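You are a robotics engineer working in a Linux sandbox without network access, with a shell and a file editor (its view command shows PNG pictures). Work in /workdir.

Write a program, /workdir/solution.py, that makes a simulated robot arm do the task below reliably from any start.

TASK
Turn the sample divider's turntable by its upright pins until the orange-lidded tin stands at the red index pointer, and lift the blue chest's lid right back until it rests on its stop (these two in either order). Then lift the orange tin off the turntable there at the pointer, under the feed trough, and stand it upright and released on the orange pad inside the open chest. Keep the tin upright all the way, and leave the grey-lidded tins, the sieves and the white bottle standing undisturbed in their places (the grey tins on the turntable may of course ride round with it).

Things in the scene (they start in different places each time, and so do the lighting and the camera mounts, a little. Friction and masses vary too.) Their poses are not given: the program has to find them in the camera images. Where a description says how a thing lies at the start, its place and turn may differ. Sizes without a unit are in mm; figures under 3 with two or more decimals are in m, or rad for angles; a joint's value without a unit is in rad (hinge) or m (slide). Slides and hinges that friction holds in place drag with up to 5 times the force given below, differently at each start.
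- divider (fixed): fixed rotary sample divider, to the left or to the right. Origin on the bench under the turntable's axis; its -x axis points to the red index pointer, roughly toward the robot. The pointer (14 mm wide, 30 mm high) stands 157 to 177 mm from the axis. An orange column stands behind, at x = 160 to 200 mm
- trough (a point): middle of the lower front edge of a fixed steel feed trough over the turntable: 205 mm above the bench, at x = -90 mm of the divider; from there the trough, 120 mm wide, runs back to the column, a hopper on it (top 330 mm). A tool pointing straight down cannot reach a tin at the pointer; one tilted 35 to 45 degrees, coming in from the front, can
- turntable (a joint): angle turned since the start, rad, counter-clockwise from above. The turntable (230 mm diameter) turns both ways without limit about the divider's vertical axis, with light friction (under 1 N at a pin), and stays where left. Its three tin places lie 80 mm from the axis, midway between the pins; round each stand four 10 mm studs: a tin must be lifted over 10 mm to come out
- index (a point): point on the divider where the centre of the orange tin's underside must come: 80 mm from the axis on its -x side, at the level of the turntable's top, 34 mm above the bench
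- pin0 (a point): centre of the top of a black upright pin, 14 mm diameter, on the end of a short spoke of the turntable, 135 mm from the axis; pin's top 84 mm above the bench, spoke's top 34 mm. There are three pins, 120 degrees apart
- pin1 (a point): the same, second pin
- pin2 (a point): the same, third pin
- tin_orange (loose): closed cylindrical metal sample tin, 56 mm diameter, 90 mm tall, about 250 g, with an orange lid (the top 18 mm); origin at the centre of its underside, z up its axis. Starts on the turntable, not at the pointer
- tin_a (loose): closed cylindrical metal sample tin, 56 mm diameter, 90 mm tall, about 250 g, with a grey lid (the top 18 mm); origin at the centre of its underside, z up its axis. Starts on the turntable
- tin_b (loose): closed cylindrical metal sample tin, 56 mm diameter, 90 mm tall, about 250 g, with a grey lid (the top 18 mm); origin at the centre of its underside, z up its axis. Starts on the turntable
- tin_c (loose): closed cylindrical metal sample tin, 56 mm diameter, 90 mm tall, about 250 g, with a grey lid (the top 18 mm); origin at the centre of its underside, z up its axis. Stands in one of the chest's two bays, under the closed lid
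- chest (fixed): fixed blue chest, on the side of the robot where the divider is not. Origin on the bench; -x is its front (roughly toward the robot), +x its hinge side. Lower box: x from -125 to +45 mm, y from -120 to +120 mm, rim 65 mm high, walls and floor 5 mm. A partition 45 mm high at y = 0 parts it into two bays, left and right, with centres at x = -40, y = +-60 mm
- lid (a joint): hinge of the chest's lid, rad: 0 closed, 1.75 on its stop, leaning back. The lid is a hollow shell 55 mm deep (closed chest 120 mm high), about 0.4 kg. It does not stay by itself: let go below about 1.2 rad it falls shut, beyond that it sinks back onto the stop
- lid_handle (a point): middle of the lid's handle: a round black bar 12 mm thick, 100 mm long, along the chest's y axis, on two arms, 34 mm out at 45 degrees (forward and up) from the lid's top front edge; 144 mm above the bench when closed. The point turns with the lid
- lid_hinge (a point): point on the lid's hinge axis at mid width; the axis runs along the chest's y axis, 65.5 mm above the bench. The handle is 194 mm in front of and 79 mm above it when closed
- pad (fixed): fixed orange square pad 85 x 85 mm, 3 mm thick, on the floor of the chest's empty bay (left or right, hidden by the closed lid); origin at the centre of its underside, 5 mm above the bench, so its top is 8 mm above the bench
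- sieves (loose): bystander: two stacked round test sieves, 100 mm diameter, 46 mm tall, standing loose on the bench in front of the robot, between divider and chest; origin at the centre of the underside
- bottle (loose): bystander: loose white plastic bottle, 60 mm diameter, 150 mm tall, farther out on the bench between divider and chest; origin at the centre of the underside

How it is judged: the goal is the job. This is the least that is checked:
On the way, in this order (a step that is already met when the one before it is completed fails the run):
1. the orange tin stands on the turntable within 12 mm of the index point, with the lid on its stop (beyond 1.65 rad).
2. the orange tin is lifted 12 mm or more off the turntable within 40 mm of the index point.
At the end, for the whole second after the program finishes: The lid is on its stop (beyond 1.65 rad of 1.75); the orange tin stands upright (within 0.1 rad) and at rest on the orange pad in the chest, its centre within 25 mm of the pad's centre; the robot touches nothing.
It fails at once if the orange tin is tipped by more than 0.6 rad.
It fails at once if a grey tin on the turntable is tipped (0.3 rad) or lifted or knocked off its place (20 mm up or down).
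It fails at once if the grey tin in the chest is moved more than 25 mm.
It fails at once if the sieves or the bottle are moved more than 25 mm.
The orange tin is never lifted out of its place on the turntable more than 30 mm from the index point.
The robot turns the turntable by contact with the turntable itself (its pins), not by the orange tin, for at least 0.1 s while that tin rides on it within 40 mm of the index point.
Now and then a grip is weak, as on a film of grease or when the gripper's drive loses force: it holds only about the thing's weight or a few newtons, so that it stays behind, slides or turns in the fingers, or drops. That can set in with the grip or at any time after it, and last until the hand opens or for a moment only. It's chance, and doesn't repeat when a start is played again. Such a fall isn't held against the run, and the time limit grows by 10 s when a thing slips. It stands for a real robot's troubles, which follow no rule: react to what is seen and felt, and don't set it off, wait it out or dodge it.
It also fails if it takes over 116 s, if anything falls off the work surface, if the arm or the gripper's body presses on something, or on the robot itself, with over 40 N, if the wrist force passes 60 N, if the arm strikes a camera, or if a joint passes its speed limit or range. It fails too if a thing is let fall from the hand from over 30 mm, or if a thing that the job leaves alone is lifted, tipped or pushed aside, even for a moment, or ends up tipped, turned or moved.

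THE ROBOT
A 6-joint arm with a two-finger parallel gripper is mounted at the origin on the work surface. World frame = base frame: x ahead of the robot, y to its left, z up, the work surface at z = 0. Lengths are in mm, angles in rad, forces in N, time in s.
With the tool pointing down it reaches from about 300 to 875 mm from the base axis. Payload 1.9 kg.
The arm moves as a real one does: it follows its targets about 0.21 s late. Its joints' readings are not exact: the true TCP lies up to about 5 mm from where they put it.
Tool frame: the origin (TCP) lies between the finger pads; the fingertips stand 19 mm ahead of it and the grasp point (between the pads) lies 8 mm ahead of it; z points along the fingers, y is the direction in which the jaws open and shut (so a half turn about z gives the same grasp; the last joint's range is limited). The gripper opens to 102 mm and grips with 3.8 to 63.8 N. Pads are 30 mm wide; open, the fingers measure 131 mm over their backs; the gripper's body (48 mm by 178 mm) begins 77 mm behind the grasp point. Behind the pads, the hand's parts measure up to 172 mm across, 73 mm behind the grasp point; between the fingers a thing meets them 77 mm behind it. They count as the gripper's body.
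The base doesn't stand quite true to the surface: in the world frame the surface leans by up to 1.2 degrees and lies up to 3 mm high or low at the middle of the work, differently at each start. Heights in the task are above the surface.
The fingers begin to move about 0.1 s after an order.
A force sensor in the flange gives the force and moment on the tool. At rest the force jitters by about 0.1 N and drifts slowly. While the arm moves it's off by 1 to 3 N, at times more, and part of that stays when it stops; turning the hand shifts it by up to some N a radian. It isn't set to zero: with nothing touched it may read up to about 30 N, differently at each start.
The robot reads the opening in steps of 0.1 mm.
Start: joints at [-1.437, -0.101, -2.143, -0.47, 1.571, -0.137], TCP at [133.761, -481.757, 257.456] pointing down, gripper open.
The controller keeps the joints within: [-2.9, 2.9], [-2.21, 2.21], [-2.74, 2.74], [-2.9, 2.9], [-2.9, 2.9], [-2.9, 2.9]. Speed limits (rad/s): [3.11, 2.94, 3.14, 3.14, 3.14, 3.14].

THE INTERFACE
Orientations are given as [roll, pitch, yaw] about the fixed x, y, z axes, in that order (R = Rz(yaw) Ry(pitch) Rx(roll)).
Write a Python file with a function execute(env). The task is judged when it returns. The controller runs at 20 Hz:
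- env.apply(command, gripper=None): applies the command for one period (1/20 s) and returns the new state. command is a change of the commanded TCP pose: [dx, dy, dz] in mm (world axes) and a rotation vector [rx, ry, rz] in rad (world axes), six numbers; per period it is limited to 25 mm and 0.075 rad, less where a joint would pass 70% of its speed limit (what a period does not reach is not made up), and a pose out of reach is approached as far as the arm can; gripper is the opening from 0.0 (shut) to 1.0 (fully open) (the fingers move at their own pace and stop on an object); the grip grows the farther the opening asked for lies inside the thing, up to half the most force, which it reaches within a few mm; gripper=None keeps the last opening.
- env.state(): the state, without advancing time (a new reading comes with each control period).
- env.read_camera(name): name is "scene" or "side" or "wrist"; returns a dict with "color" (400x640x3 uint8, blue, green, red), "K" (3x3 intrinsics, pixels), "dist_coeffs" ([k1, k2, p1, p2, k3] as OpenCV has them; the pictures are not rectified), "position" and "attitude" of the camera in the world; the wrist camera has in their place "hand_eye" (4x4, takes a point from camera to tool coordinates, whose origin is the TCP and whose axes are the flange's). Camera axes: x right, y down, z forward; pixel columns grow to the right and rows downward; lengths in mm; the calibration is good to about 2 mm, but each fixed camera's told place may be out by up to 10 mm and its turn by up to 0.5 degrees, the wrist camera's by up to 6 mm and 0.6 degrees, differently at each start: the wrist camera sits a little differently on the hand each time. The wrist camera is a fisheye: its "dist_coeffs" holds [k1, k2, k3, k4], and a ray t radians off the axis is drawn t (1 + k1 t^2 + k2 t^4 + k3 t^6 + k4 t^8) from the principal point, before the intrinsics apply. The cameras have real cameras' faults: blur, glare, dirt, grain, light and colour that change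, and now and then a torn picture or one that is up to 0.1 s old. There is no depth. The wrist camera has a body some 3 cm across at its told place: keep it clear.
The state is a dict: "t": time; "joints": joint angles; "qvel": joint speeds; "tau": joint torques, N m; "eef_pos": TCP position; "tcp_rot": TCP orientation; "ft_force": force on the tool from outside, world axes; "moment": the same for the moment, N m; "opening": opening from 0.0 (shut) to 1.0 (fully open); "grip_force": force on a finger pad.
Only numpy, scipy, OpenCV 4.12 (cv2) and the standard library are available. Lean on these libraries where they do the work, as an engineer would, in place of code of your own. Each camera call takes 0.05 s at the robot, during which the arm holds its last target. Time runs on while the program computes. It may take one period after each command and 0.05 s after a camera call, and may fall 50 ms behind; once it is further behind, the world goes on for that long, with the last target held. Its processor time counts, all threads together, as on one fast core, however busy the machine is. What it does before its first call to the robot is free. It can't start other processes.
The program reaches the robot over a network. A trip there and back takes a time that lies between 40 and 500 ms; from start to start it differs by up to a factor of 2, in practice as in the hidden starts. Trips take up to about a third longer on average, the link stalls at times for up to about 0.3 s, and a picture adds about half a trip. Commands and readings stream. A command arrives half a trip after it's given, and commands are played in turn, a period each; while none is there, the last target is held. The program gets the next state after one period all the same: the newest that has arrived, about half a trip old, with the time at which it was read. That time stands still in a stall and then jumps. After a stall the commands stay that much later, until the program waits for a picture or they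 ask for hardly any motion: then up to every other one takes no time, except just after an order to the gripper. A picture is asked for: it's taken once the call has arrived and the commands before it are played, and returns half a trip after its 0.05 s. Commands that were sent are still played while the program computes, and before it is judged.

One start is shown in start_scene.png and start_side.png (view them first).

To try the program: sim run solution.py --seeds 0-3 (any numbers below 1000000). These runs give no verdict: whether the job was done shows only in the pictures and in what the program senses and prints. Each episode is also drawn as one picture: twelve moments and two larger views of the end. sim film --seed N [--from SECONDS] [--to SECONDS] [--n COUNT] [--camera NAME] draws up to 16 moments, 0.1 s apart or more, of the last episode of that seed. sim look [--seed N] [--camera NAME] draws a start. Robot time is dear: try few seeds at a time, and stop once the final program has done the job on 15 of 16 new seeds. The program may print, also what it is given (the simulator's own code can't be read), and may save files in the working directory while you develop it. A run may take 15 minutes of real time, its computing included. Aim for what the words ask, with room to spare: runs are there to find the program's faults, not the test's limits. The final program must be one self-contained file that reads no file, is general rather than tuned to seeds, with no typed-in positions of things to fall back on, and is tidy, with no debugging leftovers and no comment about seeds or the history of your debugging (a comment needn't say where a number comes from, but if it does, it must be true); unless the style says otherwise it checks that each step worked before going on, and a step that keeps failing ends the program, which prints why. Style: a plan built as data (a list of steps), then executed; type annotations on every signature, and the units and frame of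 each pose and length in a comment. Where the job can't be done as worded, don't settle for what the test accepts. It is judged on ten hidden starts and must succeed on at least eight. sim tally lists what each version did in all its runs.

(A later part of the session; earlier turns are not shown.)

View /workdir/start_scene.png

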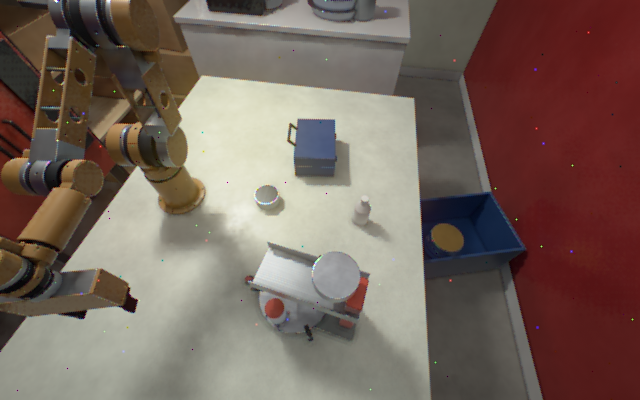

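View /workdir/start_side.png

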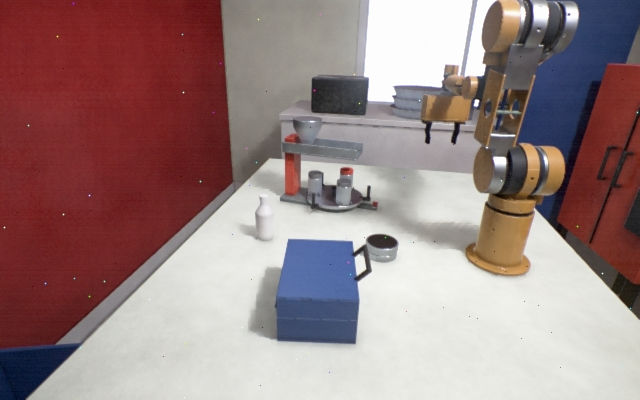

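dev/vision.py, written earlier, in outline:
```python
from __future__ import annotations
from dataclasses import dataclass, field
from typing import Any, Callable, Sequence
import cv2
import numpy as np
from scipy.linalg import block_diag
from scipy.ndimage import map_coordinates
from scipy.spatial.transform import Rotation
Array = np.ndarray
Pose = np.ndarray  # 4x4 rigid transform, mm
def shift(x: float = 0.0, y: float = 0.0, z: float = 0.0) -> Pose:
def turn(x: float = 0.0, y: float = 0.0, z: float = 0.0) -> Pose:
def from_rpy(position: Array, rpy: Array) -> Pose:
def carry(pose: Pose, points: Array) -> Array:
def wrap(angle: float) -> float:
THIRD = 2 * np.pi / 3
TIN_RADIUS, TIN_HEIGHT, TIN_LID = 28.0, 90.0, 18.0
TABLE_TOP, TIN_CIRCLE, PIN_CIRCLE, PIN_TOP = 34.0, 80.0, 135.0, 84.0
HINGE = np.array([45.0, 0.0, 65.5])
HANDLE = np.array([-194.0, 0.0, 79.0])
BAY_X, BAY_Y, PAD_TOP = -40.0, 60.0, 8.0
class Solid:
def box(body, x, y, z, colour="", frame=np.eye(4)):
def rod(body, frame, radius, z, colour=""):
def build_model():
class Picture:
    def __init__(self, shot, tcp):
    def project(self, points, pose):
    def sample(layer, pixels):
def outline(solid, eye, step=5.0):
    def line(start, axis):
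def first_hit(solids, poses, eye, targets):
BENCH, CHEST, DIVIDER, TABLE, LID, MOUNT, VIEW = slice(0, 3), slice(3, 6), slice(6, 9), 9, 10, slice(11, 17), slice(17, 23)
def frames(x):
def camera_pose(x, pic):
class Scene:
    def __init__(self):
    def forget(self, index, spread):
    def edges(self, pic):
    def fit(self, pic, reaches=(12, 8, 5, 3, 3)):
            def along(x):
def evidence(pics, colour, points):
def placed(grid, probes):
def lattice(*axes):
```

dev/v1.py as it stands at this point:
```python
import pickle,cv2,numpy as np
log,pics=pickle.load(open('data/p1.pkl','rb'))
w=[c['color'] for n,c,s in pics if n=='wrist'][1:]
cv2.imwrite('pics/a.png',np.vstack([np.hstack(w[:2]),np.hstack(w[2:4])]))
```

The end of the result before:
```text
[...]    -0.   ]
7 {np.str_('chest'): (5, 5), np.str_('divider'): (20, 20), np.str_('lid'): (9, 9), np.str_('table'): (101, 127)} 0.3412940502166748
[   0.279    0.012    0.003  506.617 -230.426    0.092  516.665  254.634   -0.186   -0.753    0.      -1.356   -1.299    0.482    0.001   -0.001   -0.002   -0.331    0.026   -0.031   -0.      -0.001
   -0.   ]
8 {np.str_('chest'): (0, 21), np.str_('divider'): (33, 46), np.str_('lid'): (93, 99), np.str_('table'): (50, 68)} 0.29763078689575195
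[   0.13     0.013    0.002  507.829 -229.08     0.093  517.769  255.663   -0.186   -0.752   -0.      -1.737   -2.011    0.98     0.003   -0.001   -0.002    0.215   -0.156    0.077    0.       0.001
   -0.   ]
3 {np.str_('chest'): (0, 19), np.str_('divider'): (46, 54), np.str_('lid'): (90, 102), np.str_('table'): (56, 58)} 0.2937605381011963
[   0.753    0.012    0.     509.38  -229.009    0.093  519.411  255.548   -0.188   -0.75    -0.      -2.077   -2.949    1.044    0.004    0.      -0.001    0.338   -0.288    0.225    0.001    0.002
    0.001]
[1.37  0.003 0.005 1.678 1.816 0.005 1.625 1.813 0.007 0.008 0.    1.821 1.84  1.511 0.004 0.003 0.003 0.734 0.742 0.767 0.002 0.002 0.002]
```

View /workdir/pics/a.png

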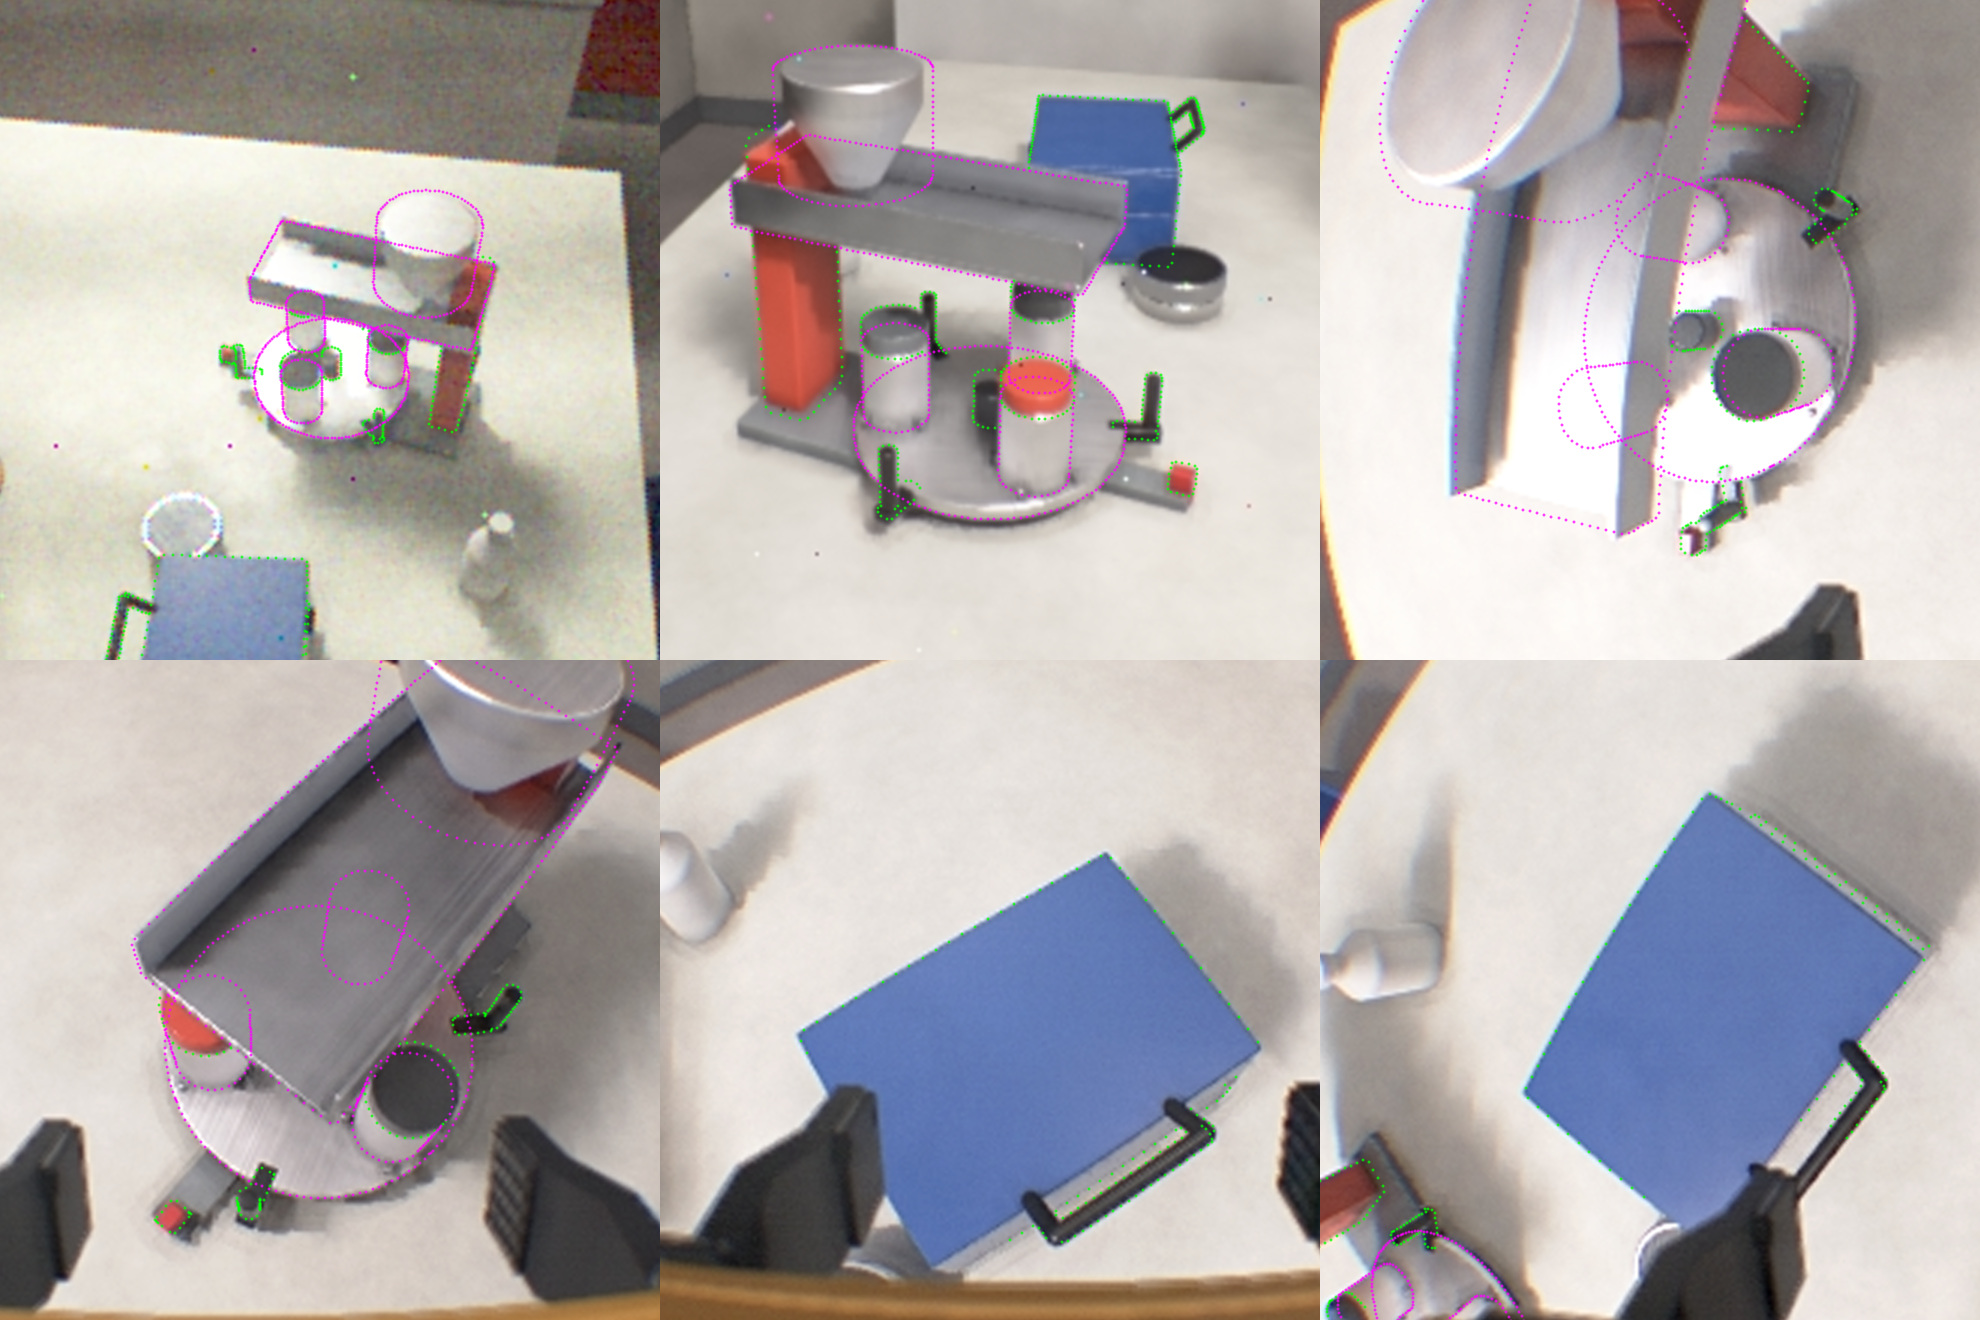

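```bash
cd /workdir; cat > dev/probe2.py <<'E'
import pickle,time
def execute(env):
    p=[env.read_camera(n) for n in ("scene","side")]
    pickle.dump(p,open('/workdir/data/f_%d.pkl'%(time.time()*1000),'wb')); print(env.state()['t'])
E
time sim run dev/probe2.py --seeds 1-16 | grep -v -e peaks -e printed -e drawn | paste - - 
cat > dev/v3.py <<'E'
import pickle,time,sys,glob
sys.path.insert(0,'dev')
from vision import *
np.set_printoptions(precision=2,suppress=True,linewidth=200)
L=[];out=[]
for f in sorted(glob.glob('data/f_*')):
    P=[Picture(c,None) for c in pickle.load(open(f,'rb'))]
    S=Scene();S.x[CHEST],S.x[DIVIDER],S.x[TABLE]=coarse(P);x0=S.x.copy()
    r=[list(S.fit(p,(5,3,3)).values()) for p in P]
    print(S.x[3:10],(S.x-x0)[3:10],r);L.append(S.x.copy())
    p=P[1];im=cv2.resize(p.raw,None,fx=1.5,fy=1.5)
    for q in S.edges(p)[2]: im[int((q[1]+.5)*1.5),int((q[0]+.5)*1.5)]=(0,255,0)
    out.append(im[140:580,280:700])
np.save('data/layouts.npy',L)
cv2.imwrite('pics/a.png',np.vstack([np.hstack(out[i:i+4]) for i in range(0,16,4)]))
log,pics=pickle.load(open('data/p1.pkl','rb'))
cv2.imwrite('pics/b.png',np.hstack([cv2.resize(pics[6][1]['color'][:330,280:],None,fx=2.5,fy=2.5,interpolation=cv2.INTER_CUBIC),cv2.resize(pics[5][1]['color'][:330,60:420],None,fx=2.5,fy=2.5,interpolation=cv2.INTER_CUBIC)]))
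E
python3 dev/v3.py
```

View /workdir/pics/a.png

View /workdir/pics/b.png

```text
seed 1: ran (1.98 s)	    0.575
seed 2: ran (2.07 s)	    0.6667
seed 3: ran (1.87 s)	    0.4917
seed 4: ran (2.07 s)	    0.6583
seed 5: ran (1.92 s)	    0.525
seed 6: ran (2.13 s)	    0.7083
seed 7: ran (1.99 s)	    0.5917
seed 8: ran (2.09 s)	    0.6917
seed 9: ran (2.17 s)	    0.725
seed 10: ran (2.15 s)	    0.725
seed 11: ran (2.04 s)	    0.6417
seed 12: ran (2.18 s)	    0.7583
seed 13: ran (2.2 s)	    0.7667
seed 14: ran (2.16 s)	    0.75
seed 15: ran (1.83 s)	    0.4667
seed 16: ran (1.91 s)	    0.525
16 run	
[ 596.97  175.39   -0.13  524.21 -247.56    0.04   -1.11] [-3.03 -4.61  0.02  0.89 -1.76 -0.02  0.01] [[(23, 50), (42, 60), (115, 120), (76, 95)], [(29, 52), (64, 95), (64, 68), (200, 218)]]
[ 505.28  336.46   -0.03  568.05 -186.4     0.17    0.92] [ 1.28 -5.54  0.02 -2.71  1.72  0.03 -0.  ] [[(25, 51), (72, 80), (112, 119), (104, 135)], [(30, 30), (57, 96), (130, 133), (150, 211)]]
[ 571.62 -252.39   -0.2   571.82  172.61   -0.16    0.98] [ 1.62 -0.39  0.   -3.48 -7.94 -0.04  0.05] [[(3, 49), (81, 101), (47, 125), (116, 151)], [(5, 35), (49, 70), (39, 62), (176, 231)]]
[ 549.9  -188.51   -0.13  529.75  352.73   -0.15    0.98] [ 3.9  -8.51 -0.03 -0.55 -3.94  0.01  0.08] [[(7, 50), (98, 109), (121, 125), (150, 157)], [(8, 31), (52, 71), (82, 84), (173, 210)]]
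[ 473.91  234.54   -0.17  525.82 -238.     -0.08   -1.11] [ -0.09 -11.46  -0.02  -2.32  -5.2   -0.04   0.03] [[(36, 52), (58, 64), (123, 123), (74, 94)], [(25, 49), (59, 88), (79, 87), (227, 237)]]
[ 551.25 -238.39   -0.06  563.17  117.24   -0.04    0.63] [-0.75  1.61 -0.01 -0.98 -2.96  0.    0.01] [[(11, 49), (88, 99), (142, 147), (141, 151)], [(15, 44), (60, 73), (66, 73), (164, 214)]]
[ 566.66  206.2     0.13  594.31 -171.32   -0.09   -1.27] [ -3.34  -3.8   -0.02  -5.84 -10.52  -0.05   0.05] [[(29, 29), (61, 82), (137, 137), (97, 123)], [(14, 29), (56, 74), (127, 133), (191, 219)]]
[ 606.81 -210.2    -0.03  558.02  204.48    0.1    -1.3 ] [ 0.81 -0.2  -0.03 -6.31 11.28  0.04  0.04] [[(19, 24), (79, 102), (73, 145), (150, 162)], [(0, 31), (61, 73), (62, 83), (186, 233)]]
[ 621.77  182.23    0.14  562.33 -231.09    0.14    0.7 ] [-2.23  8.23 -0.01  9.04  8.46  0.02  0.1 ] [[(28, 29), (18, 59), (129, 136), (12, 110)], [(11, 29), (24, 77), (42, 132), (94, 222)]]
[ 508.98 -261.67   -0.15  439.16  321.23   -0.17    1.17] [ 10.98   2.33  -0.   -10.14 -14.45  -0.01   0.01] [[(4, 49), (81, 109), (117, 126), (111, 143)], [(0, 20), (49, 89), (57, 78), (123, 189)]]
[ 501.51 -277.3     0.14  566.21  236.14   -0.14    1.11] [-2.49 -7.3   0.04 -1.55 -4.97  0.    0.01] [[(44, 48), (92, 103), (83, 147), (131, 151)], [(6, 27), (56, 83), (128, 132), (154, 222)]]
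[ 576.53  362.68   -0.14  593.   -203.6    -0.12   -1.38] [ 0.53  8.68  0.01 -7.57 -1.98 -0.04  0.04] [[(25, 51), (49, 61), (113, 119), (94, 98)], [(24, 50), (57, 74), (52, 68), (161, 215)]]
[ 509.5   328.69    0.09  476.31 -297.94    0.18   -0.97] [ -0.5   -1.31  -0.01  -2.28 -13.18  -0.02   0.09] [[(27, 29), (37, 53), (130, 137), (42, 94)], [(28, 29), (84, 111), (134, 136), (173, 201)]]
[ 595.21 -269.62   -0.06  471.63  328.12   -0.18    1.09] [ 1.21 -5.62 -0.01  0.72 -1.1  -0.    0.01] [[(2, 24), (101, 109), (71, 145), (134, 168)], [(0, 24), (64, 83), (60, 72), (168, 207)]]
[ 634.25  177.37   -0.2   517.   -266.53   -0.02   -1.46] [ -1.75  -2.63   0.     0.96 -15.93  -0.04   0.04] [[(27, 51), (22, 55), (113, 119), (35, 87)], [(42, 53), (58, 77), (57, 59), (192, 219)]]
[ 611.96  234.83    0.14  542.82 -225.35   -0.06   -1.34] [-0.04 -5.17 -0.01 -2.33 -4.55 -0.02  0.02] [[(28, 29), (55, 61), (136, 136), (37, 93)], [(29, 29), (52, 76), (108, 133), (136, 219)]]

real	0m32.767s
user	0m0.097s
sys	0m0.032s
```

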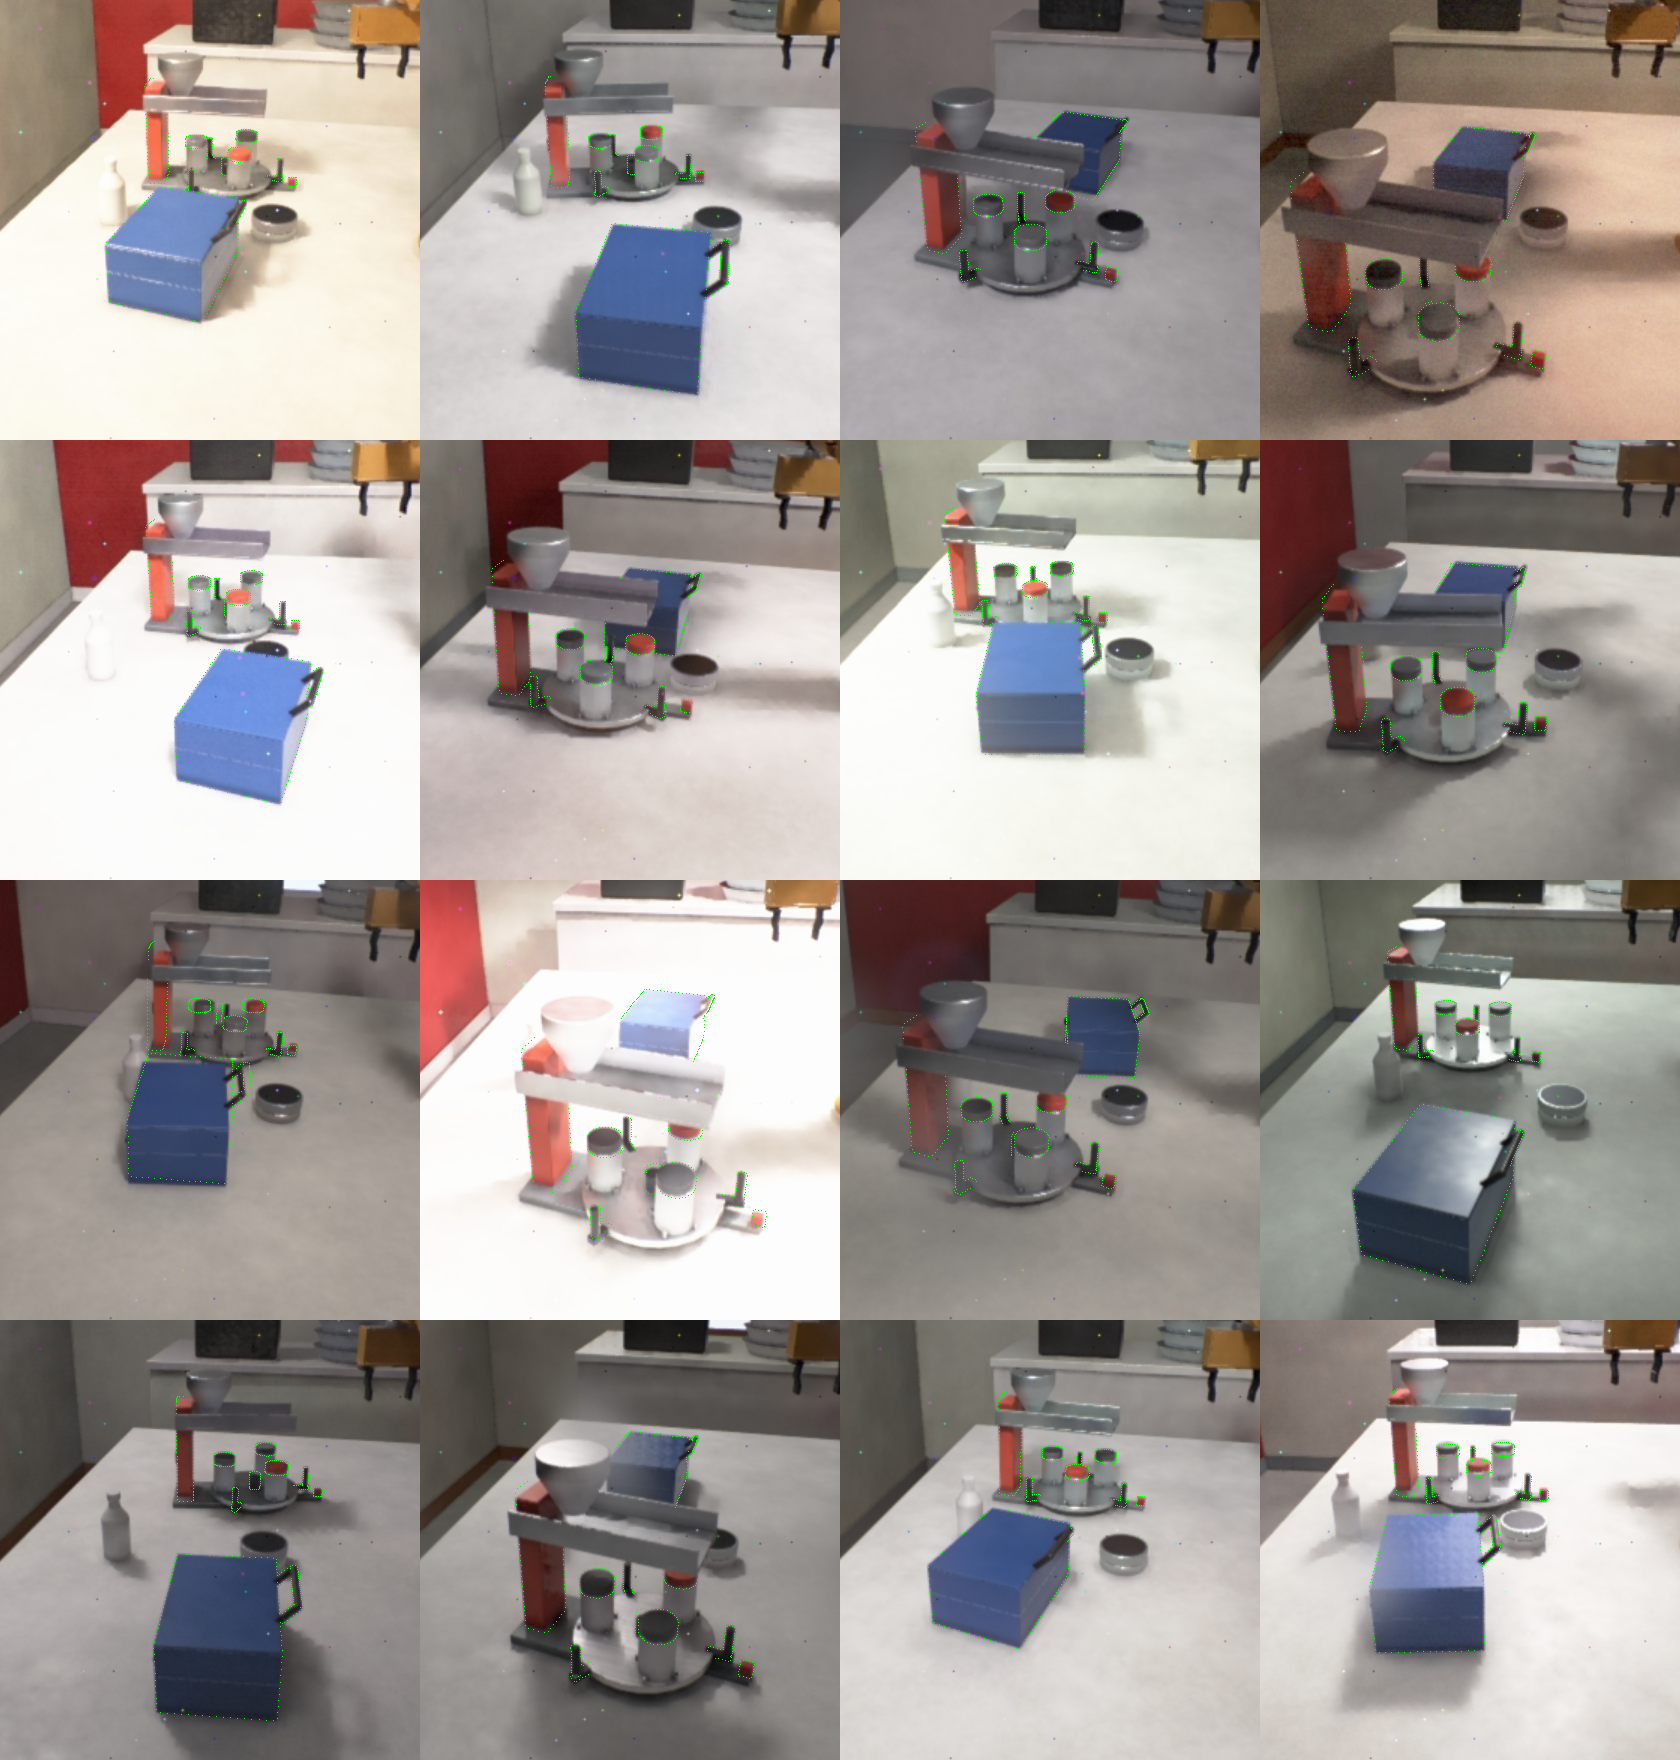

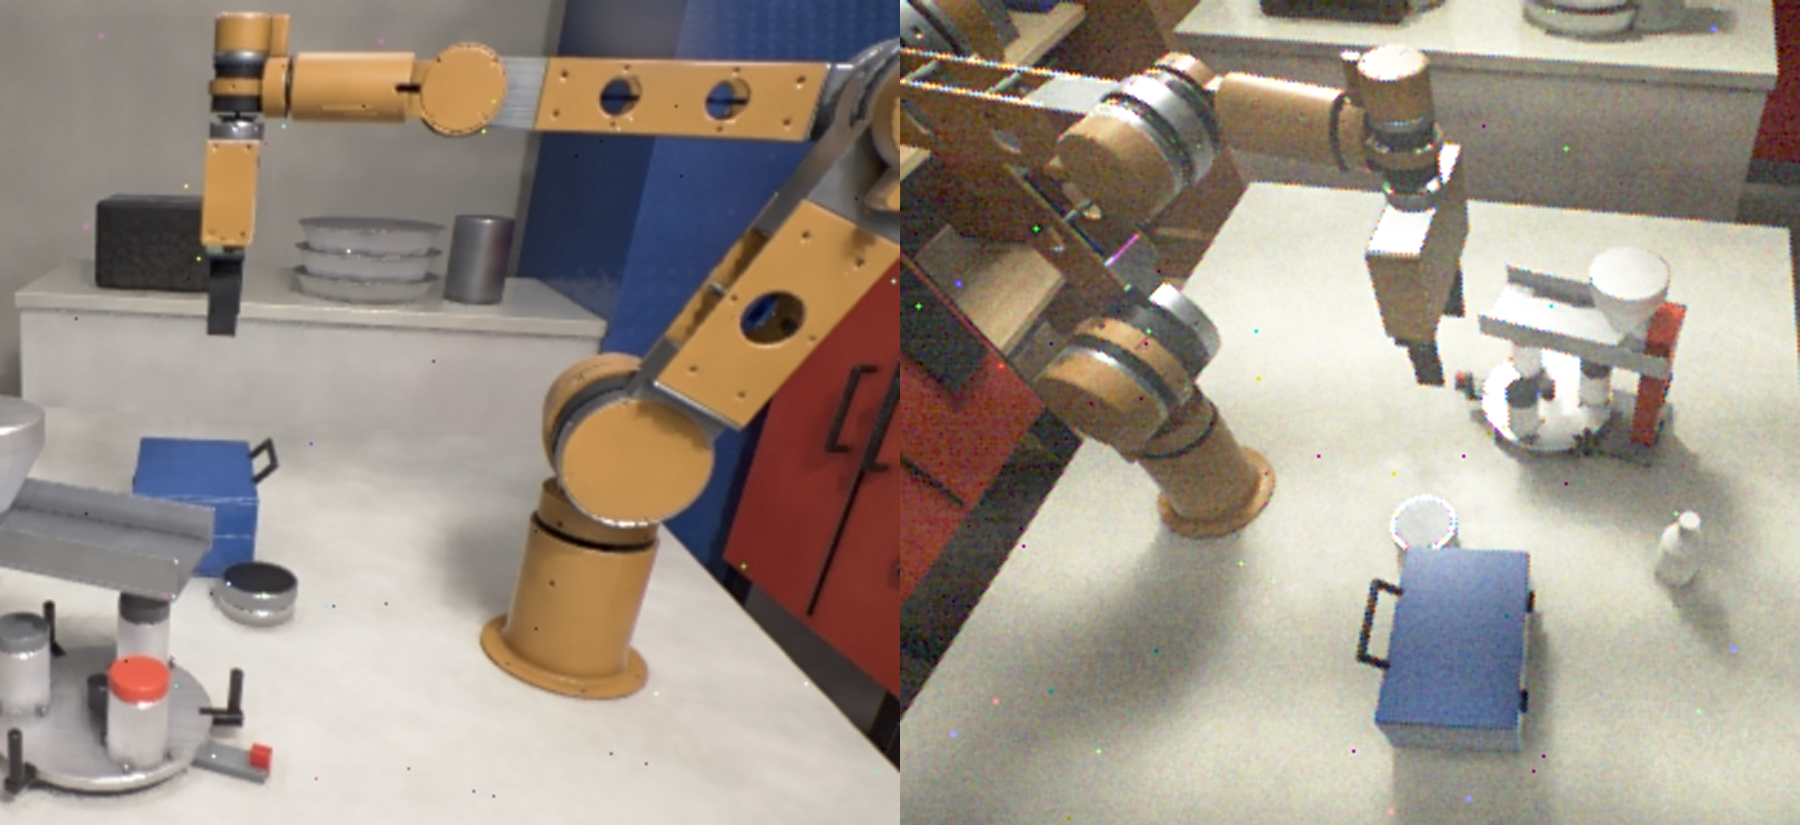

